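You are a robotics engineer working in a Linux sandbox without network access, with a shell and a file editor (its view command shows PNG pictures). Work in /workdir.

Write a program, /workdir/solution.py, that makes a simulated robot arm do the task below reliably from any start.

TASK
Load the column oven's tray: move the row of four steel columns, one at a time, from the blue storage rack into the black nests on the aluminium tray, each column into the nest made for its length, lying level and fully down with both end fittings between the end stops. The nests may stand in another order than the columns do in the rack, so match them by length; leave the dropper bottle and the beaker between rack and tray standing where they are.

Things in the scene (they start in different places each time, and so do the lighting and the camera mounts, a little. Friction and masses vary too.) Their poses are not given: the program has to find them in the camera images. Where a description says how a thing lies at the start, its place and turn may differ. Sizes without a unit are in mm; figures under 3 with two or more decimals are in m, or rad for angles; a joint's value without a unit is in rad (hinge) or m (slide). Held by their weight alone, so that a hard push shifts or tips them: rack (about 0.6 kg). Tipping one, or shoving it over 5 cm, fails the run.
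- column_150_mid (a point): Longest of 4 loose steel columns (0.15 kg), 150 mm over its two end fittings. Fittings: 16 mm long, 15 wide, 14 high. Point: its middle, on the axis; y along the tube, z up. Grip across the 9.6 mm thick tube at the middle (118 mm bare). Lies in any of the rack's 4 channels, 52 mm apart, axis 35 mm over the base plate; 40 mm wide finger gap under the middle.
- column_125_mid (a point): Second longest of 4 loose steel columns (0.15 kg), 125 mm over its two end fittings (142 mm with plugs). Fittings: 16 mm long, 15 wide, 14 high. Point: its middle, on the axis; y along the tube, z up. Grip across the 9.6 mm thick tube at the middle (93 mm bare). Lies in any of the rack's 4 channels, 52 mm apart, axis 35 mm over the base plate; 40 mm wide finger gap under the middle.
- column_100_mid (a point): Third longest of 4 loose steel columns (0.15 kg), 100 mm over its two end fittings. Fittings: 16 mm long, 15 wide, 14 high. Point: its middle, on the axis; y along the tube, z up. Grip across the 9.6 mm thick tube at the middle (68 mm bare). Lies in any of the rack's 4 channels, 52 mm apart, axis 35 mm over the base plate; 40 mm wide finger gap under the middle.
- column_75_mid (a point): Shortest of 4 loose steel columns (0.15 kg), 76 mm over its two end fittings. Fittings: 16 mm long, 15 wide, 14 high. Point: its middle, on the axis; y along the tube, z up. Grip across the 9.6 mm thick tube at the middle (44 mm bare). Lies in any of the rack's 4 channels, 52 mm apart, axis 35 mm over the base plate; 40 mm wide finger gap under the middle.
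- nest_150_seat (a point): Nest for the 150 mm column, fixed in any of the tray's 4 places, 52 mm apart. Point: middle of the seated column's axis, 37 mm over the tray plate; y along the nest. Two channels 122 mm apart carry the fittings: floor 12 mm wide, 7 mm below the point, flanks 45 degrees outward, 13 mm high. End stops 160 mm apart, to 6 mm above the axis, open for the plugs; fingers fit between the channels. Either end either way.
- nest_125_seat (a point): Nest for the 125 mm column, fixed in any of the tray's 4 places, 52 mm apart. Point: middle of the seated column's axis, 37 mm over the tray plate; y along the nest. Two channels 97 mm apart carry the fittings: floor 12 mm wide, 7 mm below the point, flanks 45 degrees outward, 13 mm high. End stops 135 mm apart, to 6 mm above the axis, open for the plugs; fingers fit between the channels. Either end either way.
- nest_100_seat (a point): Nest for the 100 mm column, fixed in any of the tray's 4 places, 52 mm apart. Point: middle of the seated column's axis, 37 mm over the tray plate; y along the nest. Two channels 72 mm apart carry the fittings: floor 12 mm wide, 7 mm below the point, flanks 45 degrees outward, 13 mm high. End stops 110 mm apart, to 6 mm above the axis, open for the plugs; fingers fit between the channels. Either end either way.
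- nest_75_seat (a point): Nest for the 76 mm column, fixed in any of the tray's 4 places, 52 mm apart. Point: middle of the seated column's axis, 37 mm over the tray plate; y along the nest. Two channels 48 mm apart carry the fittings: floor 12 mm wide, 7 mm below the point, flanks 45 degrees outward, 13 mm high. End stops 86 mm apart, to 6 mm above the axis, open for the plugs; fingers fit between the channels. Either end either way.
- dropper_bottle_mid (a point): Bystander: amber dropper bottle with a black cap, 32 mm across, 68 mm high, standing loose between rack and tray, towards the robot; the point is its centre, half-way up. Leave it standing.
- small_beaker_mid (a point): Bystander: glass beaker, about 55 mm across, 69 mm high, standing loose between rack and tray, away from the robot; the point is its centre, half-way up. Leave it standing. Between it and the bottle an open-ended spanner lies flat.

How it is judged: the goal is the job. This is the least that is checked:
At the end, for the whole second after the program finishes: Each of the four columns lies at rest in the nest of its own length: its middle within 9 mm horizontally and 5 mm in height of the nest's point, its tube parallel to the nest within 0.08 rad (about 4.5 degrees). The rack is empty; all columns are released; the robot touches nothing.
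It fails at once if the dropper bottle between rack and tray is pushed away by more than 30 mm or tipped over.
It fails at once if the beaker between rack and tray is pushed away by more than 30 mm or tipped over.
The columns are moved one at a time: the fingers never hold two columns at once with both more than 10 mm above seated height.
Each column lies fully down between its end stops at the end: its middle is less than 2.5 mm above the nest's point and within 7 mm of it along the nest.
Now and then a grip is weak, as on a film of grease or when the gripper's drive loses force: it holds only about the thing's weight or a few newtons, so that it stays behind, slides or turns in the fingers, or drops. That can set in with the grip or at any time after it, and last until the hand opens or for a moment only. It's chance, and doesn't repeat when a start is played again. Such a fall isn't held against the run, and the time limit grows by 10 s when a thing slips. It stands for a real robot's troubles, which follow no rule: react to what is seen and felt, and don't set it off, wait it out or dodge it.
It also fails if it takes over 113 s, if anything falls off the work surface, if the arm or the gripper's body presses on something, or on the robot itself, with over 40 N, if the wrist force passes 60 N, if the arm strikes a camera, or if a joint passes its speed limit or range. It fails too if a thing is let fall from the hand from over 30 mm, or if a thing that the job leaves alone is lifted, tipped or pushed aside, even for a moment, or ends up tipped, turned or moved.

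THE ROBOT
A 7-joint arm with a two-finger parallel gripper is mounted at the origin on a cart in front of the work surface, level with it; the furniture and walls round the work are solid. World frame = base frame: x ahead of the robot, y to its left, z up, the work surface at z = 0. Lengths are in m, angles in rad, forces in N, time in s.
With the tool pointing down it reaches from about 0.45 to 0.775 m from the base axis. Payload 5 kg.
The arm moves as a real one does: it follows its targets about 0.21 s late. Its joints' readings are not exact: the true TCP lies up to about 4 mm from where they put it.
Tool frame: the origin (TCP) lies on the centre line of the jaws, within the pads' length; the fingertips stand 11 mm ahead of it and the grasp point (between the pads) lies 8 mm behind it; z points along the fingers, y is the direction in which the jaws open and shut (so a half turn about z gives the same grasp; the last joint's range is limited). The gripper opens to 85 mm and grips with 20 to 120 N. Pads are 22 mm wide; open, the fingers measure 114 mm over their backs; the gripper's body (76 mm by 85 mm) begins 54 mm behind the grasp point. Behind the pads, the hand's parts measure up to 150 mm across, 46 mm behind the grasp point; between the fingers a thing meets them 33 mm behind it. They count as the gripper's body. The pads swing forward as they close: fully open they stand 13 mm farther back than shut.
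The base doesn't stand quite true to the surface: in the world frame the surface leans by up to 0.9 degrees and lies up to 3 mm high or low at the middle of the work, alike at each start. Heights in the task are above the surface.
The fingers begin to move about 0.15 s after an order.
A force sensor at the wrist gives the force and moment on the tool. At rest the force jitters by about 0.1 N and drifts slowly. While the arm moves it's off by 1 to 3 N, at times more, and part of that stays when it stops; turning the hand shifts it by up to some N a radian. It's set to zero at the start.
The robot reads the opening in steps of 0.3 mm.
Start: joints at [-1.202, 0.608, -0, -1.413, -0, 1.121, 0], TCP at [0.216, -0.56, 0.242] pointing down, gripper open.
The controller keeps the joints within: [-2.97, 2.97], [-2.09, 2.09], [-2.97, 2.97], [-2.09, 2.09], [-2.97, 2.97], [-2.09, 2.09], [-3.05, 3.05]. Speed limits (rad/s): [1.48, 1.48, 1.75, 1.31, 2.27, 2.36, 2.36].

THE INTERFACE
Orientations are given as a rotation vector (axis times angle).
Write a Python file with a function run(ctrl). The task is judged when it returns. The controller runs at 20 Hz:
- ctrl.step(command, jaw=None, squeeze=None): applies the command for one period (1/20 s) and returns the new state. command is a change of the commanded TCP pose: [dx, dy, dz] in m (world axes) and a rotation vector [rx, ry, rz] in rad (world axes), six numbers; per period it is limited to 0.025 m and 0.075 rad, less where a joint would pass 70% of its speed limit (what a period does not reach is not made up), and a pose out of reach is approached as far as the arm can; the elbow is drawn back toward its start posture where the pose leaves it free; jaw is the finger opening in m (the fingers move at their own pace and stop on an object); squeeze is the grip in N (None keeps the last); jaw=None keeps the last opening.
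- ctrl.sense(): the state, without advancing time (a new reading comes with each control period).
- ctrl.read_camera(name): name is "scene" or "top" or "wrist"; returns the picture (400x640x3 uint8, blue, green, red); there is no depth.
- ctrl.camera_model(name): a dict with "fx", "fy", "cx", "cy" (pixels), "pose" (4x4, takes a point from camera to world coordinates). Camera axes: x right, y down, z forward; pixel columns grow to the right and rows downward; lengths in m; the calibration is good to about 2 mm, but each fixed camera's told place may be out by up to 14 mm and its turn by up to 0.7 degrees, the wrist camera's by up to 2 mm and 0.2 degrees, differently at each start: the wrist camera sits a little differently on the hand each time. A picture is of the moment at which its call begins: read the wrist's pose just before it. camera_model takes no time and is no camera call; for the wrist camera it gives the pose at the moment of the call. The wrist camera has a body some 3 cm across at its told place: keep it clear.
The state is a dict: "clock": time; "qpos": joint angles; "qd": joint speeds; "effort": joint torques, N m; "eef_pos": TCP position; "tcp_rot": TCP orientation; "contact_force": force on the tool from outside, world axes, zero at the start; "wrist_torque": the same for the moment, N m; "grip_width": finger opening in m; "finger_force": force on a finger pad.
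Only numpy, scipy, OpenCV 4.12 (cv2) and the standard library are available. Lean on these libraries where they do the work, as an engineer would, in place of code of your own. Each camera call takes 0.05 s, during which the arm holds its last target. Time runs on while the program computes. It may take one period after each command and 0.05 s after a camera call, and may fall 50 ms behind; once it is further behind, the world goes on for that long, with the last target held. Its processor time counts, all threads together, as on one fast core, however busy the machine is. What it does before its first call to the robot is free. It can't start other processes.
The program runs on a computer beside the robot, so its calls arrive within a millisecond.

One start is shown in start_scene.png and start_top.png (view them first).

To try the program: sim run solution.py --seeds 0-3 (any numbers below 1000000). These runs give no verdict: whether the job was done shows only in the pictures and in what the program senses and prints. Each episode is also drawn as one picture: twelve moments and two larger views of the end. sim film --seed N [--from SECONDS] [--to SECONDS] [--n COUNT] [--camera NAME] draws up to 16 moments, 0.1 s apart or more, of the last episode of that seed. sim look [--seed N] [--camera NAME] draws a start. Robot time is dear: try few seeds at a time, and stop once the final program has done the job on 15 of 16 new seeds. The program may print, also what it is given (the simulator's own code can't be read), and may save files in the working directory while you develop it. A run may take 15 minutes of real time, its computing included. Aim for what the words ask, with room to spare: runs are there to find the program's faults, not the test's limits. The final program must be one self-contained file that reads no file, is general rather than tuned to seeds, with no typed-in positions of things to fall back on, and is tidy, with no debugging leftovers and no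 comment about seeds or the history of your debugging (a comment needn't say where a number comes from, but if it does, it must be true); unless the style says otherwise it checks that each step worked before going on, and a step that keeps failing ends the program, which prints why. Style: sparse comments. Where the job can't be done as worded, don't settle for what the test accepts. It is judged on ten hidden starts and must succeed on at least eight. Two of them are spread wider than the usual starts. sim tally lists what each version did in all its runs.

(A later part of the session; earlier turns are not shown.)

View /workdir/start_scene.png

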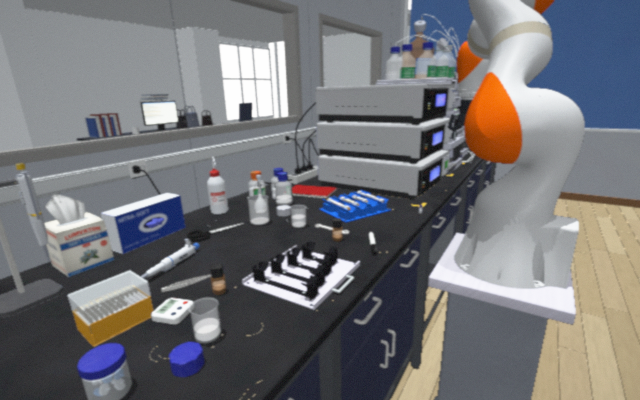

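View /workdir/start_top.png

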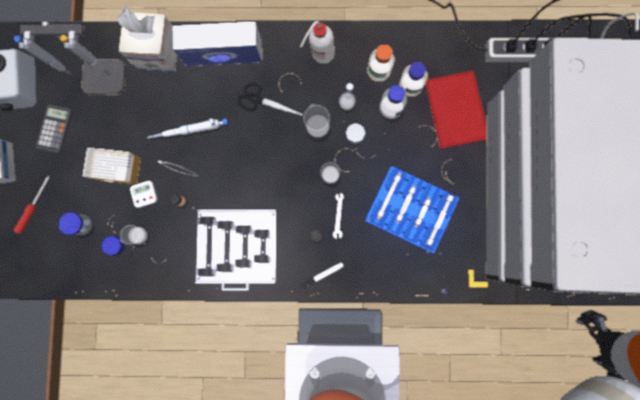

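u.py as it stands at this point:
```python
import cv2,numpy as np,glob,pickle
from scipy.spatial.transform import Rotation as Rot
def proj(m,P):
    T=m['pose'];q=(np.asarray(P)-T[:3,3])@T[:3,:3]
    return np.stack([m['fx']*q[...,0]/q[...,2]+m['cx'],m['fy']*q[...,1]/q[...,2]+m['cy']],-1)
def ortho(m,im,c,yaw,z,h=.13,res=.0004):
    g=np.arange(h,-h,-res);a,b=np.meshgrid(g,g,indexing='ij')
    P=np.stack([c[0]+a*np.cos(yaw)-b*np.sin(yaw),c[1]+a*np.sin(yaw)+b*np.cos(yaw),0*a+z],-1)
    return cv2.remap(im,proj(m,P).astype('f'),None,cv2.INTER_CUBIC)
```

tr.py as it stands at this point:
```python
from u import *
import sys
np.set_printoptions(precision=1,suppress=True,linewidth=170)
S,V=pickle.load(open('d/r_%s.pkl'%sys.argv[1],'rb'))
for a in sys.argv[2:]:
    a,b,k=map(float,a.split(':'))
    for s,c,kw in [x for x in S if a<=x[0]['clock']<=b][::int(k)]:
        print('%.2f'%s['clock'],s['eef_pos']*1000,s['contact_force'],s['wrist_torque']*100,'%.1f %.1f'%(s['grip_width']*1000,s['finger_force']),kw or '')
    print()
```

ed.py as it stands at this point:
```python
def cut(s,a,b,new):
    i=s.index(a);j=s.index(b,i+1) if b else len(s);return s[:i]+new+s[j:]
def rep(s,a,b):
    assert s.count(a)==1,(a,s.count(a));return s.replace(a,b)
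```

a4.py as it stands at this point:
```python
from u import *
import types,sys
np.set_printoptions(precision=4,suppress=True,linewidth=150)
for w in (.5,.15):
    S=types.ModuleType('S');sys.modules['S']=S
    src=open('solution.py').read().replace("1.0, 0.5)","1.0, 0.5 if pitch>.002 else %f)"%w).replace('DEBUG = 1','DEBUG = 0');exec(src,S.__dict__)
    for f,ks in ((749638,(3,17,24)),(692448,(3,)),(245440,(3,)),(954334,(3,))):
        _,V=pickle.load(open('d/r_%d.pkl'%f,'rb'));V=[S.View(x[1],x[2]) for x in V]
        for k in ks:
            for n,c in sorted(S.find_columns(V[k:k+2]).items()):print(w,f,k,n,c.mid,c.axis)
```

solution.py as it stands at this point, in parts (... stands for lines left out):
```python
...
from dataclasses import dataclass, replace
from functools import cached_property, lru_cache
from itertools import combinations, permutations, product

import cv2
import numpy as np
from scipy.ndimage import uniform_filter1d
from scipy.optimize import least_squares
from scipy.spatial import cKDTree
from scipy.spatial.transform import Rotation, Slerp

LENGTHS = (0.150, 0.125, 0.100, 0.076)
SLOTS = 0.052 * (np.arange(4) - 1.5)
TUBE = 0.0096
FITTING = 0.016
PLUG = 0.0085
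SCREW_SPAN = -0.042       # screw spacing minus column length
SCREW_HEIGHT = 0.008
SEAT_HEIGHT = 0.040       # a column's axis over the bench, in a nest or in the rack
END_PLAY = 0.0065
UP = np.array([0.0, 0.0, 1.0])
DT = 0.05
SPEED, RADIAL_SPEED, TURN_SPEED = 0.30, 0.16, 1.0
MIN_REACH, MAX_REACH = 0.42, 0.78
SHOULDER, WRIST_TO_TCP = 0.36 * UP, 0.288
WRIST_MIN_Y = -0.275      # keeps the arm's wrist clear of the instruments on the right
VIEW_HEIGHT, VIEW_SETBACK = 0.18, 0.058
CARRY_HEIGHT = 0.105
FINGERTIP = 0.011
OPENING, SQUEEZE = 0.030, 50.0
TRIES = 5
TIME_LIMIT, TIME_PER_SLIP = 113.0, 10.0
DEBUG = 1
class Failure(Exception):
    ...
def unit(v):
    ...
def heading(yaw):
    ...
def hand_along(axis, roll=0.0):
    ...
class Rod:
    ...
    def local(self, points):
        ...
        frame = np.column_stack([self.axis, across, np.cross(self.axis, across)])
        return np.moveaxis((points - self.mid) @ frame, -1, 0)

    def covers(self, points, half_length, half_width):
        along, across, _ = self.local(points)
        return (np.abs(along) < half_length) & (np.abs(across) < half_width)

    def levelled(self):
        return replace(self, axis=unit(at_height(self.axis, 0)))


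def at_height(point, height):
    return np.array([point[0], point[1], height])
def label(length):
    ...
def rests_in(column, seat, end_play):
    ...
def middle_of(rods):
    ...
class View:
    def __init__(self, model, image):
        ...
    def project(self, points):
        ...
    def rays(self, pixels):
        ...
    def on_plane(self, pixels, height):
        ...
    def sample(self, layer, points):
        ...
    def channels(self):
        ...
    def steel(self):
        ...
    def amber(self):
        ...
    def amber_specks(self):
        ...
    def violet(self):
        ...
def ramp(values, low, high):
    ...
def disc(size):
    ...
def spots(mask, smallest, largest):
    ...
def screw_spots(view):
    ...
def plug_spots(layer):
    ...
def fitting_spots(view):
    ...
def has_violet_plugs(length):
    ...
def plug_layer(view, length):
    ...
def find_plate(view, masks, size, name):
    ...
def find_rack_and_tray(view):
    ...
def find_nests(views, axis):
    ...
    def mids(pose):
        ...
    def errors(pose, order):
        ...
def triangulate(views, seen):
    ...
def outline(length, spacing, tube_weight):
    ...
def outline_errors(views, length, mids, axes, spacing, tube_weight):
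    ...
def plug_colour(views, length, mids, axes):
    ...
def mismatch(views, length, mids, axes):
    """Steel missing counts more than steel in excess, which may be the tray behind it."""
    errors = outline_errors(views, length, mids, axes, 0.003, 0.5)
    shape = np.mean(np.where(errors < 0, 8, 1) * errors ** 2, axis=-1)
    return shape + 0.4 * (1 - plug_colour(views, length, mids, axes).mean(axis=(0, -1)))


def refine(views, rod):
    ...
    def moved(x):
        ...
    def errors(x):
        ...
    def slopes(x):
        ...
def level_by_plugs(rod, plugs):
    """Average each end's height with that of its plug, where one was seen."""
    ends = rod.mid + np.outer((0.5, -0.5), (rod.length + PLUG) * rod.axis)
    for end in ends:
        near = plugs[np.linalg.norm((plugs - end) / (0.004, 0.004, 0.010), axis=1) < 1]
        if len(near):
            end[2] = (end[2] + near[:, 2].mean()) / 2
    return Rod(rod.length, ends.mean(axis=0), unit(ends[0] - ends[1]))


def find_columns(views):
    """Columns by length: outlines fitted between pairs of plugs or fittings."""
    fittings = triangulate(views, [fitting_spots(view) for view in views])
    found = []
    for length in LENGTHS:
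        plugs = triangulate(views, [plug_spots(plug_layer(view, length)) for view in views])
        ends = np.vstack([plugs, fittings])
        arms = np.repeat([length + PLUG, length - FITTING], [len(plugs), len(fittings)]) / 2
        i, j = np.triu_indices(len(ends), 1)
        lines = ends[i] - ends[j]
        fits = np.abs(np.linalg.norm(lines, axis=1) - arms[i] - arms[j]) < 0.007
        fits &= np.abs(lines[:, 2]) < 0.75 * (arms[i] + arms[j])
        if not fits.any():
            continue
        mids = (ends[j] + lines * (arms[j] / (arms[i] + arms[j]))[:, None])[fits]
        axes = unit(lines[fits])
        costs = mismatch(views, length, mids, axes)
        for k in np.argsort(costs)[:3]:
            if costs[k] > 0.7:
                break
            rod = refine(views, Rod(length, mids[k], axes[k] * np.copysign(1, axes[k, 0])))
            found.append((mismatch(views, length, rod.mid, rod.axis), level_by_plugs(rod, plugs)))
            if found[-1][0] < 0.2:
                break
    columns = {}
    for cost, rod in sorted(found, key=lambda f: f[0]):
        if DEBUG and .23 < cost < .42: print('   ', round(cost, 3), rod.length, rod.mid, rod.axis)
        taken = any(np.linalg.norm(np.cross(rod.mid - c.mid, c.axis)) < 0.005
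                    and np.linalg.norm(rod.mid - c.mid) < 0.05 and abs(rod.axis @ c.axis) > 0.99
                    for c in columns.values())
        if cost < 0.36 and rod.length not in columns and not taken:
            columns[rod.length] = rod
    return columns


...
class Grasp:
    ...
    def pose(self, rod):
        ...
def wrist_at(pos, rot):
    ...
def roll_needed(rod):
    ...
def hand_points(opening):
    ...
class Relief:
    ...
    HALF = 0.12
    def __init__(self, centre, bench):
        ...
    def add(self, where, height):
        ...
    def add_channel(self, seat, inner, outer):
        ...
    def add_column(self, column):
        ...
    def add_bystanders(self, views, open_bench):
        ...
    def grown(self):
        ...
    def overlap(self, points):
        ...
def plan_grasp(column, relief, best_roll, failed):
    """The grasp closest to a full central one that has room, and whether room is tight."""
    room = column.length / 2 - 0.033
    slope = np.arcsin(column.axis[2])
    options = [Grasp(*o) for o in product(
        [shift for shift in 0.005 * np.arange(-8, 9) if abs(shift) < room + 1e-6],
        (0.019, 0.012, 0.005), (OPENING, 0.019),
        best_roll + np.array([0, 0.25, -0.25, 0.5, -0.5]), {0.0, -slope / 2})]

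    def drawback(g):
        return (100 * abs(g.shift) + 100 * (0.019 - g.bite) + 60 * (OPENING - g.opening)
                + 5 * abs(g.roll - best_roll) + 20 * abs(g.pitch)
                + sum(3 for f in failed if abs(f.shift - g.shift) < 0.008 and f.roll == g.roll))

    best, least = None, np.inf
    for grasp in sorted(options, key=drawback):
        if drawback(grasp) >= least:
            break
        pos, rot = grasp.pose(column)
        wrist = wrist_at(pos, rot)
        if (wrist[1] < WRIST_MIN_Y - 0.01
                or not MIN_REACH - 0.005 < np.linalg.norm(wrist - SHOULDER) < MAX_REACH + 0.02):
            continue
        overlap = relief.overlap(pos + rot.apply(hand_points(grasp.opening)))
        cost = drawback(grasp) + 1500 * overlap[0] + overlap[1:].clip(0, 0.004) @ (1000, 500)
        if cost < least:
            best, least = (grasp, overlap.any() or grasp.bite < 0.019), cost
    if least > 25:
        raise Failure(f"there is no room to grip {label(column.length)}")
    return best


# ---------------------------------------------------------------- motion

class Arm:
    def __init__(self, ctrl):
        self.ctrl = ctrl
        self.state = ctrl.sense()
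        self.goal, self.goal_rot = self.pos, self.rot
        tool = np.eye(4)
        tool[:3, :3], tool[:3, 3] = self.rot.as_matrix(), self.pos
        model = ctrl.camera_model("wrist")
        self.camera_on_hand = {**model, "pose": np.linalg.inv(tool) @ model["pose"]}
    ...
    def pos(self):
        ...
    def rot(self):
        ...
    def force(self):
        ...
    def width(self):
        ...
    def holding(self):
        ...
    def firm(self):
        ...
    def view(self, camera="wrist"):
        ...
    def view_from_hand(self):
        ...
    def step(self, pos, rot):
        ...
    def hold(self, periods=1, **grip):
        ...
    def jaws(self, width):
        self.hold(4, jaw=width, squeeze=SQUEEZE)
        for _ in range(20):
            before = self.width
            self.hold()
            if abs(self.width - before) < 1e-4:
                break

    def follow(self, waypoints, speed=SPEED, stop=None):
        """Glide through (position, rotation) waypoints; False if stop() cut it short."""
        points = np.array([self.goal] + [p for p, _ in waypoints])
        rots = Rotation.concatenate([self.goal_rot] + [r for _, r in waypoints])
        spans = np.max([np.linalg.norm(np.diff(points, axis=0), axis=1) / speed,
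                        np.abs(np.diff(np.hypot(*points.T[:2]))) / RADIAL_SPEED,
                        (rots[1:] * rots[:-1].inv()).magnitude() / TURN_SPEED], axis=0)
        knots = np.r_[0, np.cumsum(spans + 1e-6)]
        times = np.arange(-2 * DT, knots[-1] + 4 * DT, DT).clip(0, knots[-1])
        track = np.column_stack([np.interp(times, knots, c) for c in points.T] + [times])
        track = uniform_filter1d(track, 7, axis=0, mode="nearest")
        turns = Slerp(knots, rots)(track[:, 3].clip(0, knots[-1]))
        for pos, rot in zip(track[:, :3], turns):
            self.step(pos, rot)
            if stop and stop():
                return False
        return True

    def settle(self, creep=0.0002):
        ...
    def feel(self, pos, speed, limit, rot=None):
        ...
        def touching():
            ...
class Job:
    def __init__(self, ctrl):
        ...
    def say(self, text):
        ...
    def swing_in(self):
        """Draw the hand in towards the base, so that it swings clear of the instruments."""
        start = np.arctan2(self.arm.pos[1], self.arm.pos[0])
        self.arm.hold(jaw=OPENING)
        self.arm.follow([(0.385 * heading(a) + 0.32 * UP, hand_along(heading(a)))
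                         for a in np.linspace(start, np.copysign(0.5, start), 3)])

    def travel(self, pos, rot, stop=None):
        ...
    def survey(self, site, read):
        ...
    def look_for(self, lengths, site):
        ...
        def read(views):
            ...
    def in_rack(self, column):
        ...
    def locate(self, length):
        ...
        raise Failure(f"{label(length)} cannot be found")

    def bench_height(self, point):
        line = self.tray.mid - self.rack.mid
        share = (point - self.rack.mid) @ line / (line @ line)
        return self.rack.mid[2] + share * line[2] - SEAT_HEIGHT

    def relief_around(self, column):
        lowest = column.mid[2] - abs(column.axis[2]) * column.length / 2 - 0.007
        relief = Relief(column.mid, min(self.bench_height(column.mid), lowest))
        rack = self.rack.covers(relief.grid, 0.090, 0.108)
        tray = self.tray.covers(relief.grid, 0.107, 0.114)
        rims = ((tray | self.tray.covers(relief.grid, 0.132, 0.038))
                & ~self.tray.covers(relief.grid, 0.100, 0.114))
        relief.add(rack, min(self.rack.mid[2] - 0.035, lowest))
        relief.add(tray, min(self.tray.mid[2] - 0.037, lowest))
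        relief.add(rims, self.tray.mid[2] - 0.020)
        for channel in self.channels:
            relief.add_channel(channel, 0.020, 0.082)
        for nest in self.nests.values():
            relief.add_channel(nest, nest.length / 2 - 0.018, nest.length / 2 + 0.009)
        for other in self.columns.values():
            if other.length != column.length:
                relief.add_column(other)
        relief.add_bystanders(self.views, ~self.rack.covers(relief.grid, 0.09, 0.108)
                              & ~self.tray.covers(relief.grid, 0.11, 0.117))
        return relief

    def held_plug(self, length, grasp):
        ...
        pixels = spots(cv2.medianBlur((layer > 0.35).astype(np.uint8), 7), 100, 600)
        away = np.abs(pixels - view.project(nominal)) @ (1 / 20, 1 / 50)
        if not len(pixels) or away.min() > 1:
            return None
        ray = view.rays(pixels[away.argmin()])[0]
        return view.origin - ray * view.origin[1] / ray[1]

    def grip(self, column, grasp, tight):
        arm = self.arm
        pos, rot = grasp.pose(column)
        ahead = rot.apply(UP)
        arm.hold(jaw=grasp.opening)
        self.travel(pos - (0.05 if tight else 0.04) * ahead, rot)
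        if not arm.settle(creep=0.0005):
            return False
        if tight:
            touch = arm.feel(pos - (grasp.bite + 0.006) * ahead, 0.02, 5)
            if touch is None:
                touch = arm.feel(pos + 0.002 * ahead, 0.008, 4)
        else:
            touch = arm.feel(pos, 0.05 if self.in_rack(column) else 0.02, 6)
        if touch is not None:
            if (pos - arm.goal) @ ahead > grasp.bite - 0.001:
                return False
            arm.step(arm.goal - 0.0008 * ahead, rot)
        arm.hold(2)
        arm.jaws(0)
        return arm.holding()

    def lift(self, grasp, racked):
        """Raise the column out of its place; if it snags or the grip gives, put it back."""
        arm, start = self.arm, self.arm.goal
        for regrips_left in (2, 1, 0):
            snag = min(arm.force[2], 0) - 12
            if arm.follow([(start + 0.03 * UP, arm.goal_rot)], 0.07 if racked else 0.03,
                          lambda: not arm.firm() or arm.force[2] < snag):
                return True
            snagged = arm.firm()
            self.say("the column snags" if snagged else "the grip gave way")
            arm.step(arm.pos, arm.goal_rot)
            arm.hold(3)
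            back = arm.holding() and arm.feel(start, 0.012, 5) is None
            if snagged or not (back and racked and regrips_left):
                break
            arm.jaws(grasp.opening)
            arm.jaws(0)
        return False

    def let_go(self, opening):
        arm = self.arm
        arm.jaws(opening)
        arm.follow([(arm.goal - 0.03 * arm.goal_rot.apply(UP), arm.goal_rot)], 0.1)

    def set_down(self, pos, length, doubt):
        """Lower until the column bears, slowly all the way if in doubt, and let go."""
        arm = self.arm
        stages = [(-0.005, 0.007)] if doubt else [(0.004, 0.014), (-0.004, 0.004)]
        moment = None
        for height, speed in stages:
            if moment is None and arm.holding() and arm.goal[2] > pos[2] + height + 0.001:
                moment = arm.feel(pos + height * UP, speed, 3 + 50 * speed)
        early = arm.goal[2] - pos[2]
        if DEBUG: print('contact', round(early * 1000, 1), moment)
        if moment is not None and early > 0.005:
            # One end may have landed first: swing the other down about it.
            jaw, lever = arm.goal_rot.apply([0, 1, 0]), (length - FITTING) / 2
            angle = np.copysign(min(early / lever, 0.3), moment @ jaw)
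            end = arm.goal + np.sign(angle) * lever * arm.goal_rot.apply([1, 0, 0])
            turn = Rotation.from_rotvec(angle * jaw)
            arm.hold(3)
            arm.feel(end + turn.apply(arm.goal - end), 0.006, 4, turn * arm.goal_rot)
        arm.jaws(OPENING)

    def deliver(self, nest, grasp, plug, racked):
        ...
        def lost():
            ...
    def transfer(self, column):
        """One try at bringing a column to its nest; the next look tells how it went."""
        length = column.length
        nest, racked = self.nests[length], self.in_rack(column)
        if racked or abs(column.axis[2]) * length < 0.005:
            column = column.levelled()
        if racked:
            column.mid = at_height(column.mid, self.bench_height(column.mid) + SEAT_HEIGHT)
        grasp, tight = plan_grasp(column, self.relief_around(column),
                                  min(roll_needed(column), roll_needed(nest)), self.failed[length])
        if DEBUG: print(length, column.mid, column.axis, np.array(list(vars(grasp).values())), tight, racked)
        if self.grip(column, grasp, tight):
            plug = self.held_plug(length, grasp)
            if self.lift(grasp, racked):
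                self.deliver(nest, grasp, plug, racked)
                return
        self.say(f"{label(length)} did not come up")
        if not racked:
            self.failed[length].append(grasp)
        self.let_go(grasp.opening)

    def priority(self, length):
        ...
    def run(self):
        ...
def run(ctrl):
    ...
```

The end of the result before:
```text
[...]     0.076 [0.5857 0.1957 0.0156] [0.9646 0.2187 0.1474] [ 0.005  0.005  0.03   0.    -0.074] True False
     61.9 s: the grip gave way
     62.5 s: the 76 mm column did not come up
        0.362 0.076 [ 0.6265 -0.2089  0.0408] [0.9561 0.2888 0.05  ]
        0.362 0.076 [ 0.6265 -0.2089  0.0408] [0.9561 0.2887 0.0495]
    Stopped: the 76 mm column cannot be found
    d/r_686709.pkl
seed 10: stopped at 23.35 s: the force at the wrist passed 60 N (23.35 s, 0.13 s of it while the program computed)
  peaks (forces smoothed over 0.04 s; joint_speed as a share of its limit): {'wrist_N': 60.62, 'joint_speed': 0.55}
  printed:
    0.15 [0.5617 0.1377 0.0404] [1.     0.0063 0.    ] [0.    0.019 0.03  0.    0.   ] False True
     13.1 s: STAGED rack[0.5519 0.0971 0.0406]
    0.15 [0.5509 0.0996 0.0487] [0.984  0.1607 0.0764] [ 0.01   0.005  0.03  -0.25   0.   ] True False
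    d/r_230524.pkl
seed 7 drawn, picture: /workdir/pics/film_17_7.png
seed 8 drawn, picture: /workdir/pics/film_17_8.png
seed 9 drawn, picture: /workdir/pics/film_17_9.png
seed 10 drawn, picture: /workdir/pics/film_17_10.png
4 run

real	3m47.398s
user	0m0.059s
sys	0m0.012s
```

```bash
cd /workdir; cat > vs.py <<'E'
from u import *
import sys
O=[]
for a in sys.argv[1:]:
    f,*ts=a.split(',');_,V=pickle.load(open('d/r_%s.pkl'%f,'rb'))
    O.append(np.hstack([min(V,key=lambda v:abs(v[3]['clock']-float(t)))[2][10:270,150:470] for t in ts]))
cv2.imwrite('d/m.png',cv2.resize(np.vstack(O),None,fx=1.8,fy=1.8,interpolation=cv2.INTER_CUBIC))
E
python3 vs.py 624401,19,20,28 686709,46,54,65 230524,14,16,18 720737,16,18,24; python3 tr.py 230524 22.6:24:1;python3 tr.py 624401 24.8:26:2 36.6:38:2; python3 tr.py 720737 23:24.6:2; python3 tr.py 686709 60.6:62.4:2
```

View /workdir/d/m.png

```text
22.63 [560.  102.6  55.4] [-0.1 -0.4  0.1] [25.5 12.2  0.7] 30.1 0.0 
22.68 [560.1 102.6  55.1] [ 0.  -0.5 -0.2] [25.8 12.   0.3] 30.1 0.0 
22.73 [560.1 102.5  54.7] [ 0.2 -0.1  0. ] [24.9 11.6  0.1] 30.1 0.0 
22.78 [560.2 102.4  54.4] [-0.1 -0.5  0.1] [26.  11.3  0.8] 30.1 0.0 
22.83 [560.2 102.3  54.1] [-0.3 -0.2 -0. ] [25.6 11.3 -0.1] 30.1 0.0 
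22.88 [560.2 102.3  53.9] [-0.3 -0.3 -0.1] [25.3 12.  -0.2] 30.1 0.0 
22.93 [560.2 102.2  53.7] [-0.4 -0.3  0. ] [24.6 11.5 -0.2] 30.1 0.0 
22.98 [560.2 102.2  53.6] [-0.2 -0.1  0.2] [25.1 11.9 -0.2] 30.1 0.0 
23.03 [560.3 102.2  53.5] [-0.4 -0.1  0.5] [25.4 12.1 -0.6] 30.1 0.1 
23.08 [560.3 102.2  53.4] [-0.3 -0.1  0.7] [26.2 13.3 -0.4] 30.1 0.2 {'jaw': 0, 'squeeze': 50.0}
23.13 [560.3 102.2  53.4] [-0.4  0.1  0.7] [26.7 14.5 -0.7] 30.1 0.3 {'jaw': 0, 'squeeze': 50.0}
23.18 [560.3 102.2  53.4] [-0.5  0.2  0.8] [27.3 15.  -0.7] 30.1 0.3 {'jaw': 0, 'squeeze': 50.0}
23.23 [560.4 102.   53.5] [-0.9 -8.  22.1] [-269.2  -39.   -18.6] 24.2 10.4 {'jaw': 0, 'squeeze': 50.0}
23.28 [560.8 101.2  54.1] [ -3.5 -16.3  49.3] [-579.9  -28.6  -63.3] 16.9 21.7 
23.33 [561.2 100.6  54.7] [ -0.5 -25.8  64.2] [-832.  -129.   -77.9] 9.6 31.0 

24.81 [531.1 210.8  25.3] [-0.3  0.   0.2] [-0.7 -0.4  0.1] 19.0 0.0 
24.91 [531.1 210.8  24.6] [-0.1 -0.2  0.2] [-0.8 -0.5 -0.4] 19.0 0.0 
25.01 [531.1 210.8  24.2] [0.1 0.  0.2] [-0.8 -0.6 -0.2] 19.0 0.0 
25.11 [531.1 210.8  24. ] [-0.2 -0.2  0.3] [-1.3 -0.   0.3] 19.0 0.0 
25.21 [531.1 210.8  23.6] [-0.1  0.   0.3] [-0.1 -0.3  0.3] 19.0 0.0 
25.31 [531.1 210.8  23. ] [-0.1  0.1  0.5] [-0.7 -0.7  0.2] 19.0 0.0 
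25.41 [531.1 210.8  22.4] [ 0.2 -0.2  0.7] [-0.  -1.1  0.1] 19.0 0.0 
25.51 [531.1 210.8  21.6] [-0.1  0.1  0.7] [ 0.1 -0.7  0.4] 19.0 0.0 
25.61 [531.1 210.8  20.8] [-0.2 -0.4  0.7] [-1.2 -0.5 -0.1] 19.0 0.0 
25.71 [531.2 210.7  20.4] [-6.3 -3.  27.4] [-95.5 126.3  -6.7] 19.0 13.5 
25.81 [531.1 210.8  20.7] [-2.1 -0.4  2.7] [-13.6  33.2  -1.6] 19.0 1.2 {'jaw': 0.019, 'squeeze': 50.0}
25.91 [531.1 210.8  20.8] [-0.3 -0.1  0.1] [-0.   0.3 -0. ] 19.0 0.0 {'jaw': 0.019, 'squeeze': 50.0}

36.64 [532.3 210.9  26. ] [-0.6 -0.2 -0. ] [-0.8  0.2  0.3] 30.1 0.0 
36.74 [532.3 210.9  25.7] [-0.3 -0.1  0.1] [-1.1 -0.7  0.4] 30.1 0.0 
36.84 [532.3 210.9  25.4] [-0.6  0.1  0.3] [-0.8  0.6  0.7] 30.1 0.0 
36.94 [532.3 210.9  25. ] [-0.3  0.4  0.3] [-0.4  0.  -0.1] 30.1 0.0 
37.04 [532.3 210.9  24.3] [-0.2 -0.1  0.4] [-0.8  0.2  0.7] 30.1 0.0 
37.14 [532.3 210.9  23.6] [ 0.  -0.2  0. ] [-0.8 -0.1 -0.3] 30.1 0.0 
37.24 [532.3 210.9  22.8] [-0.  -0.1  0.3] [-0.9 -0.9 -0.3] 30.1 0.0 
37.34 [532.3 210.9  22.1] [0.1 0.2 0.5] [-0.7 -0.4  0.4] 30.1 0.0 
37.44 [532.3 210.9  21.3] [-0.6  0.3  0.2] [-0.  -0.   0.4] 30.1 0.0 
37.54 [532.3 210.9  20.5] [-0.6  0.3  0.1] [ 0.6 -0.9  0.5] 30.1 0.0 
37.64 [532.3 210.9  19.8] [-4.5 -1.8 19.2] [-74.1  84.1  -7.6] 30.1 9.7 
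37.74 [532.3 210.9  19.8] [-5.8 -1.6 20.7] [-76.8 125.  -10.1] 30.1 10.3 
37.84 [532.3 210.9  20. ] [-1.1 -0.2  0.5] [-5.3 17.5 -1. ] 30.1 0.4 {'jaw': 0.03, 'squeeze': 50.0}
37.94 [532.3 210.9  20.2] [-0.2 -0.1 -0.2] [-1.4 -0.1 -0.3] 30.1 0.0 {'jaw': 0.03, 'squeeze': 50.0}

23.02 [502.9 198.3  54.3] [ 0.6  0.7 -0.1] [61.5  9.2 -0.6] 19.0 0.0 
23.12 [502.9 197.9  53.7] [0.4 0.7 0.7] [62.1  9.7 -0.9] 19.0 0.0 
23.23 [503.  197.5  53.1] [0.5 0.3 0.2] [62.   9.6 -1.7] 19.0 0.0 
23.32 [503.  197.1  52.6] [ 0.3  0.1 -0.1] [61.9  9.5 -0.7] 19.0 0.0 
23.43 [503.1 196.9  52.2] [0.3 0.6 0.2] [61.8  9.3 -0.6] 19.0 0.0 
23.52 [503.1 196.8  52. ] [ 0.6  0.3 -0. ] [61.7  9.1 -0.6] 19.0 0.0 
23.62 [503.1 196.7  51.9] [ 0.4  0.3 -0. ] [61.5  9.3 -0.3] 19.0 0.0 {'jaw': 0, 'squeeze': 50.0}
23.73 [503.1 196.4  52.1] [ 0.9 -7.8 27. ] [-399.4  -60.5   -2.9] 13.1 13.9 {'jaw': 0, 'squeeze': 50.0}
23.82 [503.4 195.7  53.1] [-2.4 -4.1 37.2] [-483.3   -8.   -46.5] 7.6 51.8 
23.98 [503.5 195.7  53.2] [ 0.6 -6.2 33.1] [-468.3  -63.9  -11.1] 7.6 52.0 
24.07 [503.5 196.   53. ] [ 0.8 -2.5  9.9] [-109.9  -19.9    0.1] 8.2 32.0 
24.18 [503.2 196.4  53.2] [ 0.6 -0.9  0.9] [35.5  4.5  0.1] 8.5 26.2 
24.27 [503.1 196.7  54.6] [ 0.5  0.6 -1.6] [86.4 13.5 -2.1] 8.5 24.1 
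24.38 [503.2 196.7  55. ] [ 0.2  0.9 -1.7] [86.2 12.3 -0.3] 8.5 24.1 
24.48 [503.1 196.7  54.3] [ 0.8  0.5 -1.5] [85.4 12.5 -0.6] 8.5 24.1 
24.57 [503.1 196.6  54. ] [ 0.8  0.  -0.7] [62.7  8.6 -0.5] 8.5 24.6 

60.62 [589.9 196.7  24.9] [-0.1  0.2 -0. ] [-2.9  7.2 -0. ] 30.1 0.0 
60.72 [590.  196.7  24.1] [-0.7 -0.1 -0.1] [-3.   7.1  0.1] 30.1 0.0 
60.82 [590.  196.7  23.3] [-0.6  0.2  0.1] [-2.6  7.1  0.7] 30.1 0.0 
60.92 [590.1 196.7  22.5] [-0.6  0.1  0.2] [-2.6  7.3  0.8] 30.1 0.0 
61.02 [590.1 196.7  21.7] [-0.4  0.3  0.3] [-2.   7.3  0.6] 30.1 0.0 
61.12 [590.2 196.8  21.1] [-0.1 -0.3 -0.1] [-2.3  6.8  0.6] 30.1 0.0 
61.22 [590.2 196.7  20.7] [-0.1  0.  -0.3] [-3.5  6.4  0.7] 30.1 0.0 
61.32 [590.2 196.8  20.5] [-0.7 -0.1  1.2] [-6.8 11.7 -0.7] 30.1 0.7 
61.42 [590.2 196.8  20.4] [-1.1 -0.3  2.5] [-12.3  20.5  -0.8] 30.1 1.4 {'jaw': 0, 'squeeze': 50.0}
61.52 [590.5 196.3  20.5] [  1.7 -15.2  14.9] [-346.1  -46.9  -19.1] 24.2 7.8 {'jaw': 0, 'squeeze': 50.0}
61.62 [590.9 195.8  20.7] [ 2.  -8.6  7.8] [-210.3  -55.5  -17.4] 9.3 7.1 
61.72 [590.8 196.6  20.8] [ 0.2 -3.3 12.9] [-69.9 -18.5  -4.5] 7.0 49.1 
61.87 [590.5 196.7  20.5] [-0.4 -0.3 -0.4] [-4.5  4.1  0.1] 8.5 16.7 
61.97 [590.3 196.7  20.5] [ 0.   0.1 -0.8] [-4.4  6.6 -0.3] 9.1 7.8 
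62.07 [590.3 196.7  20.5] [-0.2  0.  -0.5] [-2.1 12.1  0.4] 9.1 7.7 
62.17 [590.4 196.7  20.5] [-0.2  0.  -0.4] [-2.5 12.5  0.1] 9.1 7.7 
62.27 [590.4 196.7  20.5] [-0.2 -0.   0.2] [-3.1 10.5 -0.1] 9.1 7.7 
62.37 [590.4 196.8  20.5] [0.1 0.2 0.4] [-2.   3.8 -0.5] 9.1 7.7
```

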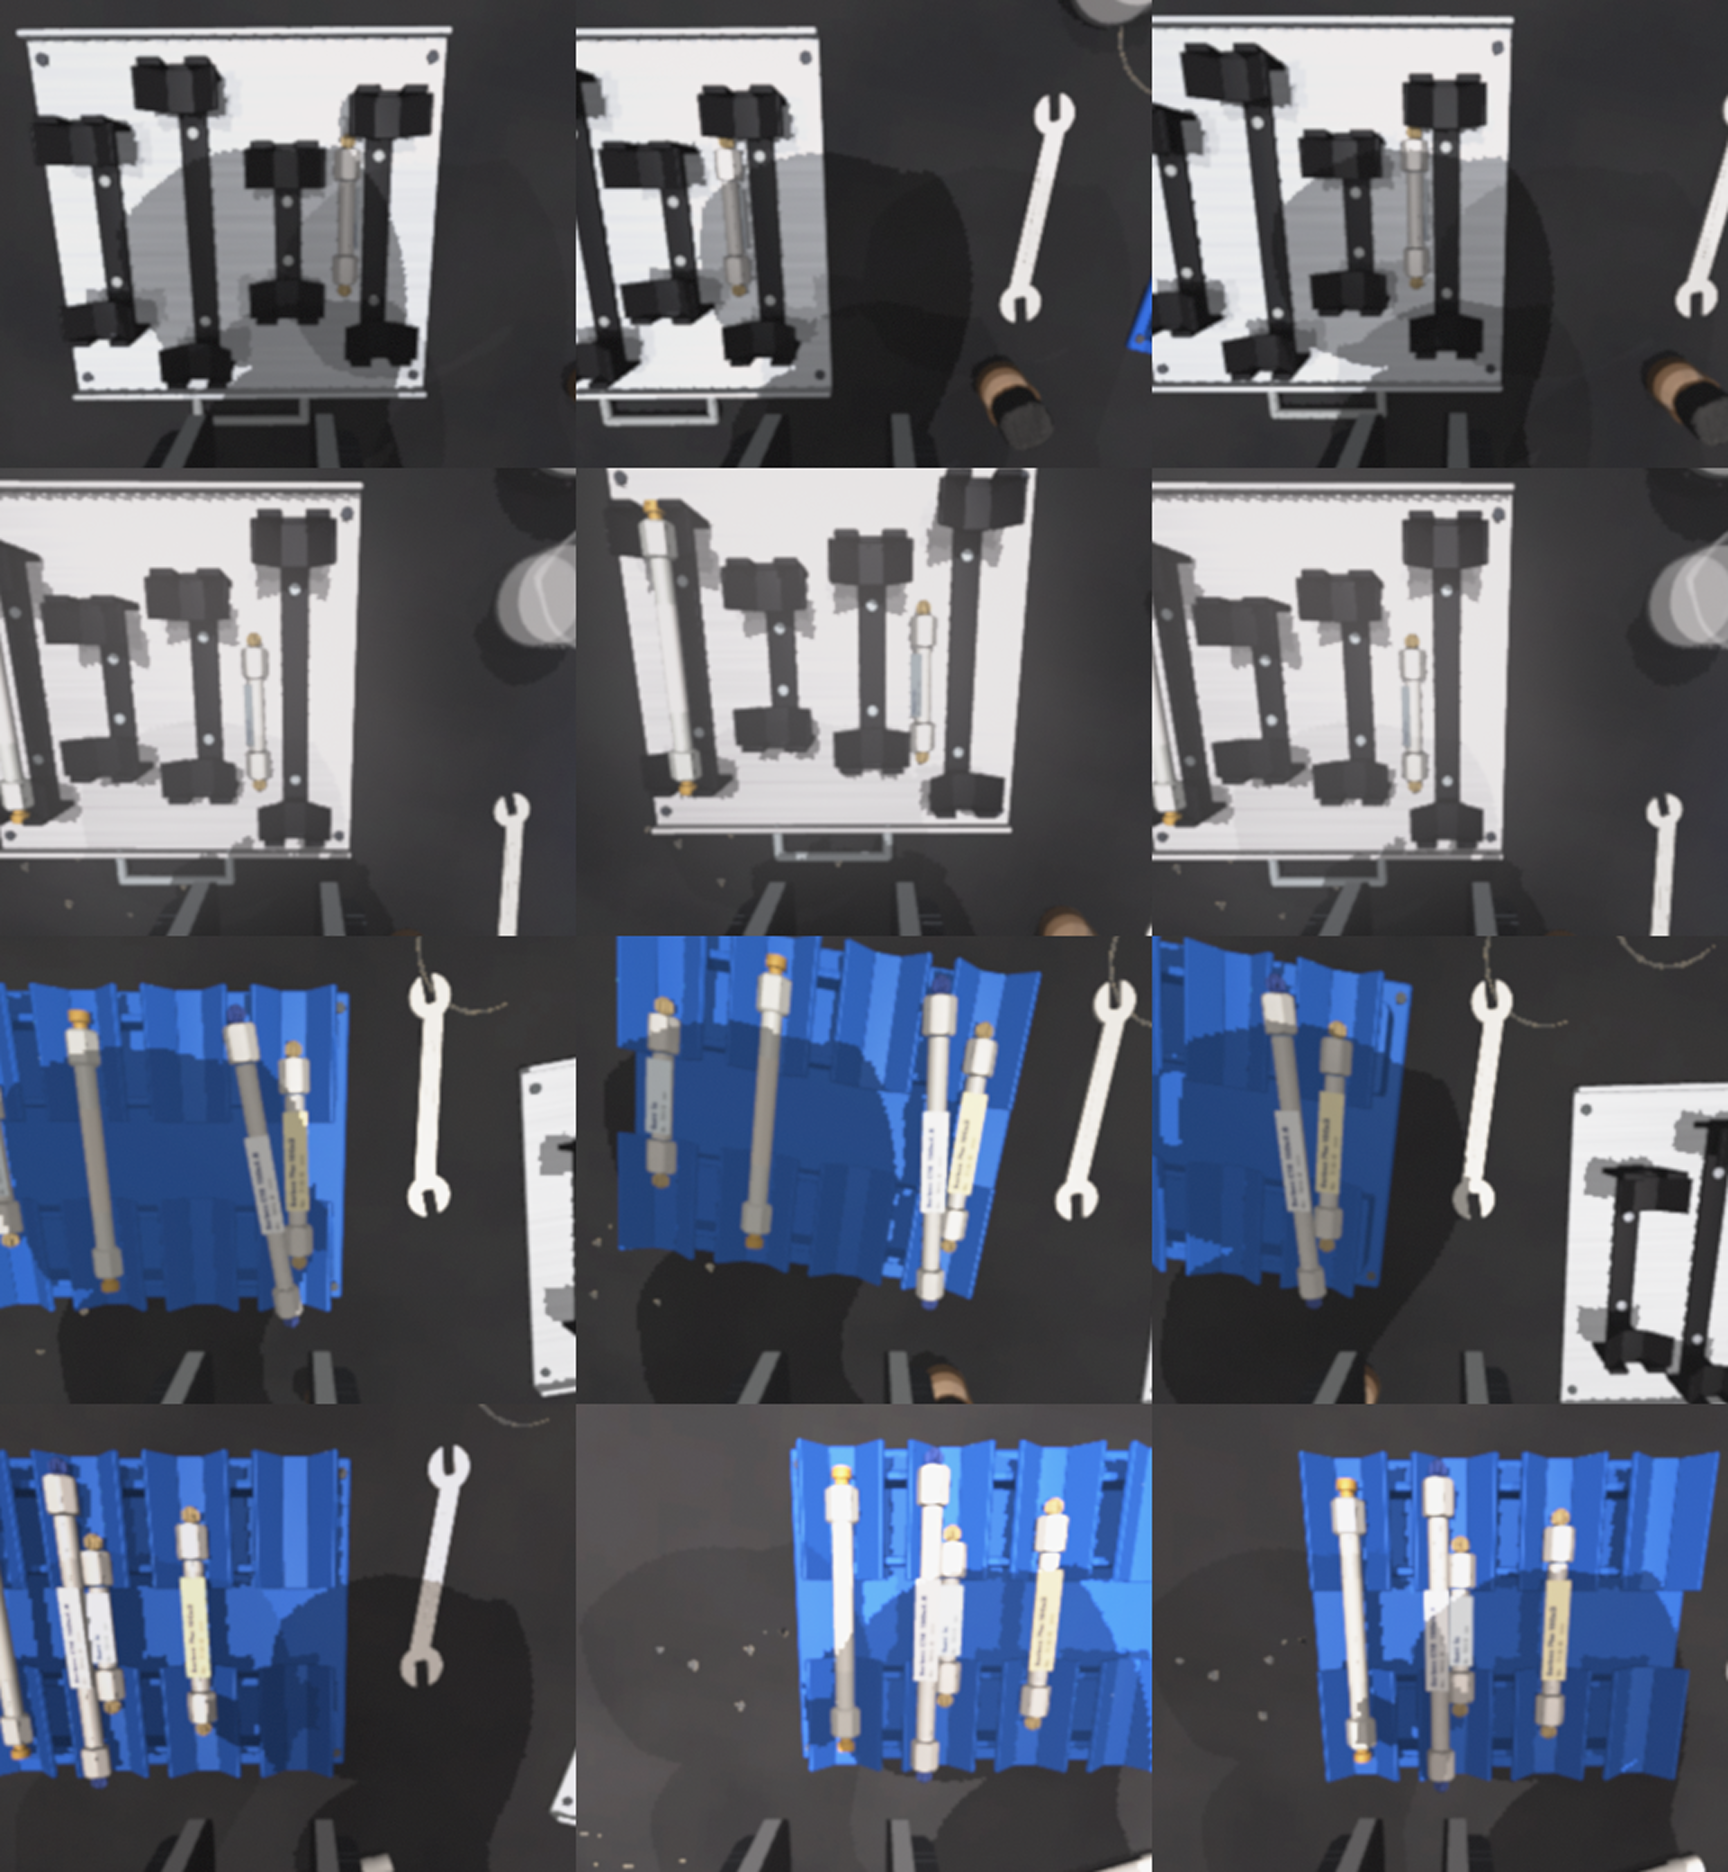

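```bash
cd /workdir; cat > e6.py <<'E'
from ed import *
s=open('solution.py').read()
s=rep(s,"np.where(errors < 0, 8, 1)","np.where(errors < 0, 8, 0.6)")
s=cut(s,"        costs = mismatch(","    return columns",'''        by_plugs = j[fits] < len(plugs)
        costs = mismatch(views, length, mids, axes)
        for k in np.argsort(costs)[:3]:
            if costs[k] > 0.6:
                break
            rod = Rod(length, mids[k], axes[k] * np.copysign(1, axes[k, 0]))
            excess = outline_errors(views, length, rod.mid, rod.axis, 0.003, 0.5).clip(0)
            # Against the bare tray the outline hardly shows, and the plugs alone do better.
            if not by_plugs[k] or np.mean(excess ** 2) < 0.24:
                rod = refine(views, rod)
            found.append((mismatch(views, length, rod.mid, rod.axis), level_by_plugs(rod, plugs)))
            if found[-1][0] < 0.2:
                break
    columns = {}
    for cost, rod in sorted(found, key=lambda f: f[0]):
        taken = any(cdist(rod.ends(), other.ends()).min() < 0.008 for other in columns.values())
        if cost < 0.3 and rod.length not in columns and not taken:
            if DEBUG and cost > .18: print('   ', round(cost, 3), rod.length, rod.mid, rod.axis)
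            columns[rod.length] = rod
''')
s=rep(s,"from scipy.spatial.tr","from scipy.spatial.distance import cdist\nfrom scipy.spatial.tr")
s=rep(s,"ends = rod.mid + np.outer((0.5, -0.5), (rod.length + PLUG) * rod.axis)","ends = rod.ends()")
s=rep(s,"return Rod(rod.length, ends.mean(axis=0), unit(ends[0] - ends[1]))","return rod.through(ends)")
s=rep(s,"    def levelled(",'''    def ends(self):
        return self.mid + np.outer((0.5, -0.5), (self.length + PLUG) * self.axis)

    def through(self, ends):
        return Rod(self.length, ends.mean(axis=0), unit(ends[0] - ends[1]))

    def levelled(''')
s=rep(s,"nest.length / 2 + 0.009)\n","nest.length / 2 + 0.009)\n            relief.add(nest.covers(relief.grid, nest.length / 2, 0.007), nest.mid[2] - 0.033)\n")
s=rep(s,"(0.019, 0.012, 0.005)","(0.019, 0.012, 0.005, 0.003)")
s=rep(s,"+ 5 * abs(g.roll","+ 2 * (g.bite < 0.005) + 5 * abs(g.roll")
s=rep(s,"    return best\n",'''    return best


def way_out(column, relief):
    """The least sideways move that takes a column out from under any overhang."""
    side = unit(np.cross(UP, column.axis))
    half = column.length / 2
    top = np.array([column.mid + s * column.axis + k * side * radius + 0.010 * UP
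                    for s in np.linspace(-half - PLUG, half + PLUG, 40) for k in (-1, 0, 1)
                    for radius in [0.007 if half - FITTING < abs(s) < half else 0.004]])
    moves = [0.002 * (a * column.axis + b * side) for a in range(-10, 11, 2) for b in range(-6, 7)]
    return min(moves, key=lambda move: np.linalg.norm(move)
               + (relief.overlap(top + move) > 0) @ (0.03, 0.005, 0))
''')
s=rep(s,"    def follow(self",'''    def close_gently(self):
        """Close bit by bit, giving way when a finger wedges against something."""
        rest = self.force
        for _ in range(60):
            push = self.force - rest
            if np.linalg.norm(push) > 6:
                self.step(self.goal + 0.0002 * unit(push), self.goal_rot)
            elif self.width < TUBE + 0.001:
                break
            else:
                self.hold(jaw=self.width - 0.004)
        self.jaws(0)

    def follow(self''')
s=rep(s,"self.arm.hold(jaw=OPENING)\n        self.arm.follow","self.arm.hold(jaw=OPENING, squeeze=SQUEEZE)\n        self.arm.follow")
s=cut(s,"    def grip(self","    def let_go",'''    def grip(self, column, grasp, tight):
        arm = self.arm
        pos, rot = grasp.pose(column)
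        ahead = rot.apply(UP)
        arm.hold(jaw=grasp.opening)
        self.travel(pos - (0.05 if tight else 0.04) * ahead, rot)
        if not arm.settle(creep=0.0005):
            return False
        if tight:
            touch = arm.feel(pos - (grasp.bite + 0.006) * ahead, 0.02, 5)
            if touch is None:
                touch = arm.feel(pos + 0.001 * ahead, 0.007, 3)
        else:
            touch = arm.feel(pos, 0.05, 6)
        if touch is not None and (pos - arm.goal) @ ahead > grasp.bite + 0.002:
            return False
        arm.hold(2)
        self.close(tight)
        return arm.holding()

    def close(self, tight):
        if tight:
            self.arm.close_gently()
        else:
            self.arm.jaws(0)

    def lift(self, grasp, tight, aside):
        """Raise the column out of its place; if it snags or the grip gives, put it back."""
        arm = self.arm
        for regrips_left in (2, 1, 0):
            start, limit = arm.goal, np.linalg.norm(arm.force) + 12
            route = [(start + move, arm.goal_rot)
                     for move in (0.005 * UP, aside + 0.005 * UP, aside + 0.03 * UP)]
            if arm.follow(route, 0.025 if tight else 0.07,
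                          lambda: not arm.firm() or np.linalg.norm(arm.force) > limit):
                return True
            snagged, risen = arm.firm(), arm.pos[2] - start[2]
            self.say("the column snags" if snagged else "the grip gave way")
            arm.step(arm.pos, arm.goal_rot)
            arm.hold(3)
            back = arm.holding() and arm.feel(start, 0.012, 5) is None
            if snagged or not (back and regrips_left and risen < 0.008):
                break
            arm.jaws(0.019)
            self.close(tight)
        return False

''')
s=cut(s,"        if racked or abs(column","        if DEBUG: print(length",'''        column = self.at_rest(column)
        relief = self.relief_around(column)
        grasp, tight = plan_grasp(column, relief, min(roll_needed(column), roll_needed(nest)),
                                  self.failed[length])
        tight = tight or not racked
        aside = way_out(column, relief) if tight else np.zeros(3)
''')
s=rep(s,"self.lift(grasp, racked)","self.lift(grasp, tight, aside)")
s=rep(s,"tight, racked)\n","tight, racked, aside)\n")
s=rep(s,"    def relief_around(",'''    def at_rest(self, column):
        """The measured pose, made to agree with what the column must be lying on."""
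        bench = self.bench_height(column.mid)
        if self.in_rack(column):
            return replace(column.levelled(), mid=at_height(column.mid, bench + SEAT_HEIGHT))
        if abs(column.axis[2]) * column.length < 0.004:
            column = column.levelled()
        ends = column.ends()
        lowest = bench + 0.006 + 0.003 * self.tray.covers(ends, 0.107, 0.114)
        ends[:, 2] = np.maximum(ends[:, 2], lowest)
        return column.through(ends)

    def relief_around(''')
s=rep(s,"[(-0.005, 0.007)]","[(-0.010, 0.007)]")
open('solution.py','w').write(s)
E
python3 e6.py; python3 - <<'E'
from u import *
import solution as S
np.set_printoptions(precision=4,suppress=True,linewidth=150)
for f in (624401,686709,720737,230524,749638,954334):
    _,V=pickle.load(open('d/r_%d.pkl'%f,'rb'))
    for a,b in zip(V[1:],V[2:]):
        if min(a[3]['eef_pos'][2],b[3]['eef_pos'][2])>.17 and .09<np.linalg.norm(a[3]['eef_pos']-b[3]['eef_pos'])<.12:
            print(f,round(a[3]['clock']),sorted(S.find_columns([S.View(*a[1:3]),S.View(*b[1:3])])))
E
cat solution.py stage.txt wrap.txt > stage.py; time sim run stage.py --seeds 7,9,10
```

```text
624401 6 []
624401 9 [0.076, 0.1, 0.125, 0.15]
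    0.287 0.076 [0.536  0.2116 0.007 ] [0.9859 0.165  0.0267]
624401 17 [0.076]
    0.185 0.076 [0.5368 0.2154 0.0123] [ 0.9861  0.1663 -0.0046]
624401 19 [0.076]
624401 28 []
    0.184 0.076 [0.5368 0.2154 0.0124] [ 0.9859  0.1671 -0.0108]
624401 31 [0.076]
624401 40 []
    0.183 0.076 [0.5368 0.2154 0.0124] [ 0.9858  0.1676 -0.0087]
624401 43 [0.076]
    0.276 0.076 [0.5359 0.2115 0.0079] [0.9844 0.1661 0.0582]
624401 52 [0.076]
    0.185 0.076 [0.5368 0.2153 0.012 ] [ 0.9862  0.1654 -0.0045]
624401 54 [0.076]
624401 63 []
    0.184 0.076 [0.5368 0.2154 0.0122] [ 0.9861  0.1659 -0.0047]
624401 66 [0.076]
686709 6 []
686709 9 [0.076, 0.1, 0.125, 0.15]
686709 17 [0.076, 0.125, 0.15]
686709 19 [0.076, 0.1, 0.125, 0.15]
686709 35 [0.125]
686709 37 [0.076, 0.1, 0.15]
    0.25 0.076 [0.5884 0.1964 0.015 ] [ 0.969   0.2447 -0.0356]
686709 46 [0.076, 0.125]
    0.206 0.076 [0.5881 0.1965 0.0126] [0.971  0.239  0.0016]
686709 48 [0.076, 0.125]
    0.188 0.076 [0.5885 0.1964 0.0123] [0.9708 0.2401 0.0012]
686709 51 [0.076]
    0.204 0.076 [0.5881 0.1967 0.0122] [ 0.9706  0.2407 -0.0009]
686709 53 [0.076, 0.125]
    0.221 0.076 [0.5886 0.1938 0.0139] [ 0.9751  0.2216 -0.0083]
686709 65 [0.076, 0.125]
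    0.208 0.076 [0.5886 0.1938 0.013 ] [0.9766 0.2151 0.0021]
686709 67 [0.076, 0.125]
    0.183 0.076 [0.5889 0.1936 0.0126] [0.9757 0.2191 0.0081]
686709 70 [0.076]
    0.214 0.076 [0.588  0.1942 0.0123] [0.9756 0.2196 0.0092]
686709 74 [0.076, 0.125]
    0.221 0.076 [0.5885 0.1938 0.014 ] [ 0.975  0.222 -0.007]
686709 76 [0.076, 0.125]
    0.207 0.076 [0.5885 0.1937 0.0123] [0.9758 0.2158 0.0353]
686709 78 [0.076, 0.125]
    0.212 0.076 [0.5892 0.1936 0.013 ] [ 0.9739  0.2269 -0.0087]
686709 79 [0.076, 0.15]
686709 82 [0.1, 0.15]
720737 4 []
720737 7 [0.076, 0.1, 0.125, 0.15]
    0.185 0.076 [0.5047 0.1844 0.0413] [0.9888 0.1481 0.0155]
720737 15 [0.076, 0.1, 0.125, 0.15]
720737 16 [0.076, 0.1, 0.125, 0.15]
    0.186 0.076 [0.5048 0.1842 0.0412] [0.9886 0.1499 0.0142]
720737 27 [0.076, 0.1, 0.125, 0.15]
720737 29 [0.076, 0.1, 0.125, 0.15]
720737 47 [0.125, 0.15]
720737 49 [0.1, 0.125]
720737 57 [0.076, 0.1, 0.125]
720737 59 [0.076, 0.1]
    0.203 0.076 [ 0.519  -0.2751  0.0084] [ 0.9969 -0.0777  0.0103]
720737 75 [0.076, 0.1, 0.15]
230524 4 []
230524 7 [0.076, 0.1, 0.125, 0.15]
230524 8 []
230524 14 [0.076, 0.1, 0.125, 0.15]
230524 16 [0.076, 0.1, 0.125, 0.15]
749638 4 []
749638 8 [0.076, 0.1, 0.125, 0.15]
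749638 20 [0.1]
749638 24 [0.076, 0.125, 0.15]
749638 31 [0.076, 0.125, 0.15]
749638 38 [0.076, 0.125, 0.15]
749638 51 [0.1, 0.15]
749638 55 [0.076, 0.125]
749638 69 [0.076, 0.1, 0.15]
749638 72 [0.125]
749638 85 [0.076, 0.1, 0.125, 0.15]
954334 4 [0.076]
954334 7 [0.076, 0.1, 0.125, 0.15]
954334 19 [0.1, 0.125]
954334 24 [0.076, 0.1, 0.15]
954334 36 [0.1, 0.125, 0.15]
954334 39 [0.076, 0.1]
954334 51 [0.1, 0.125, 0.15]
954334 56 [0.076]
954334 69 [0.076, 0.1, 0.125, 0.15]
seed 7: ran (69.29 s, 0.29 s of it while the program computed)
  peaks (forces smoothed over 0.04 s; joint_speed as a share of its limit): {'wrist_N': 17.02, 'joint_speed': 0.5}
  printed:
    0.076 [ 0.5836 -0.0712  0.0404] [ 0.9984 -0.0567  0.    ] [0.    0.019 0.03  0.    0.   ] False True [0. 0. 0.]
     16.0 s: STAGED tray[0.5342 0.2215 0.0426]
        0.291 0.076 [0.5361 0.2116 0.0069] [0.9862 0.1642 0.0233]
        0.186 0.076 [0.5369 0.2154 0.0123] [ 0.986   0.1667 -0.0054]
    0.076 [0.5369 0.2154 0.0123] [0.986  0.1667 0.    ] [-0.005  0.003  0.03   0.     0.   ] True False [0. 0. 0.]
    plug None [ 0.0486 -0.      0.0065] 1.0
    contact 0.8 [-0.2359  0.5502  0.0204]
     37.5 s: the 76 mm column is seated
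    0.15 [ 0.5793 -0.1749  0.0398] [ 0.9989 -0.0468  0.    ] [0.    0.019 0.03  0.    0.   ] False True [0. 0. 0.]
     45.8 s: STAGED rack[ 0.5756 -0.203   0.04  ]
        0.226 0.1 [ 0.576  -0.2282  0.0385] [ 0.9994 -0.0103  0.0345]
    0.15 [ 0.5755 -0.2135  0.048 ] [0.9961 0.0676 0.0569] [ 0.     0.005  0.03  -0.25   0.   ] True False [0. 0. 0.]
    plug [0.0811 0.     0.0073] [0.0808 0.     0.0042] 1.0
    contact 1.2 [-0.1943  0.3424 -0.0162]
        0.207 0.15 [0.5156 0.2986 0.0424] [0.986  0.1665 0.0056]
     67.9 s: the 150 mm column is seated
    Stopped: staged test over
    d/r_624401.pkl
seed 9: ran (81.98 s, 0.13 s of it while the program computed)
  peaks (forces smoothed over 0.04 s; joint_speed as a share of its limit): {'wrist_N': 55.79, 'joint_speed': 0.42}
  printed:
    0.125 [ 0.5956 -0.0556  0.0411] [0.9606 0.2779 0.    ] [0.    0.019 0.03  0.    0.   ] False True [0. 0. 0.]
     15.5 s: STAGED bench[0.6112 0.0755 0.0416]
    0.125 [0.6113 0.0743 0.0098] [0.8933 0.4494 0.    ] [0.    0.005 0.03  0.    0.   ] True False [0. 0. 0.]
    plug [0.0672 0.     0.0217] [0.0672 0.     0.0189] 1.0
    contact 3.2 [-0.1394  0.2574  0.0143]
     36.9 s: the 125 mm column is seated
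    0.076 [ 0.6097 -0.1053  0.0409] [0.9615 0.2747 0.    ] [0.    0.019 0.03  0.    0.   ] False True [0. 0. 0.]
     45.6 s: STAGED tray[0.5866 0.1884 0.0424]
        0.261 0.076 [0.5883 0.1969 0.0158] [ 0.9707  0.237  -0.0404]
        0.202 0.076 [0.5879 0.1968 0.0129] [0.9724 0.2327 0.0194]
    0.076 [0.5879 0.1968 0.0129] [0.9725 0.2328 0.    ] [0.005 0.003 0.03  0.    0.   ] True False [ 0.0087 -0.002   0.    ]
     57.6 s: the grip gave way
     58.0 s: the 76 mm column did not come up
        0.255 0.076 [0.5874 0.1852 0.0088] [0.9817 0.1886 0.027 ]
    0.076 [0.5893 0.1883 0.0123] [0.976  0.2179 0.    ] [0.005 0.003 0.03  0.    0.   ] True False [0.0078 0.0017 0.    ]
    plug [0.0332 0.     0.0223] [0.0337 0.     0.0212] 1.0
    contact 1.9 [-0.2685  0.5723 -0.0008]
     80.6 s: the 76 mm column is seated
    Stopped: staged test over
    d/r_686709.pkl
seed 10: ran (65.54 s, 0.24 s of it while the program computed)
  peaks (forces smoothed over 0.04 s; joint_speed as a share of its limit): {'wrist_N': 18.98, 'joint_speed': 0.6}
  printed:
    0.15 [0.5617 0.1377 0.0404] [1.     0.0063 0.    ] [0.    0.019 0.03  0.    0.   ] False True [0. 0. 0.]
     13.1 s: STAGED rack[0.5518 0.0971 0.0406]
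    0.15 [0.5509 0.0996 0.0487] [0.9842 0.1598 0.0767] [ 0.01   0.005  0.03  -0.25   0.   ] True False [0. 0. 0.]
    plug [ 0.0709  0.     -0.0044] [ 0.071  0.    -0.004] 1.0
    contact 0.6 [ 0.1516  0.6355 -0.0131]
     34.6 s: the 150 mm column is seated
    0.125 [0.5613 0.1897 0.0408] [1.     0.0064 0.    ] [0.    0.019 0.03  0.    0.   ] False True [0. 0. 0.]
     43.3 s: STAGED bench[ 0.5373 -0.0069  0.0391]
    0.125 [ 0.5366 -0.0065  0.0105] [0.982  0.1819 0.0499] [0.    0.005 0.03  0.    0.   ] True False [0. 0. 0.]
    plug [0.0682 0.     0.0051] [ 0.0687  0.     -0.0021] 1.0
    contact 2.9 [ 0.0705  0.2616 -0.0089]
     64.1 s: the 125 mm column is seated
    Stopped: staged test over
    d/r_230524.pkl
seed 7 drawn, picture: /workdir/pics/film_20_7.png
seed 9 drawn, picture: /workdir/pics/film_20_9.png
seed 10 drawn, picture: /workdir/pics/film_20_10.png
3 run

real	4m25.757s
user	0m0.052s
sys	0m0.012s
```

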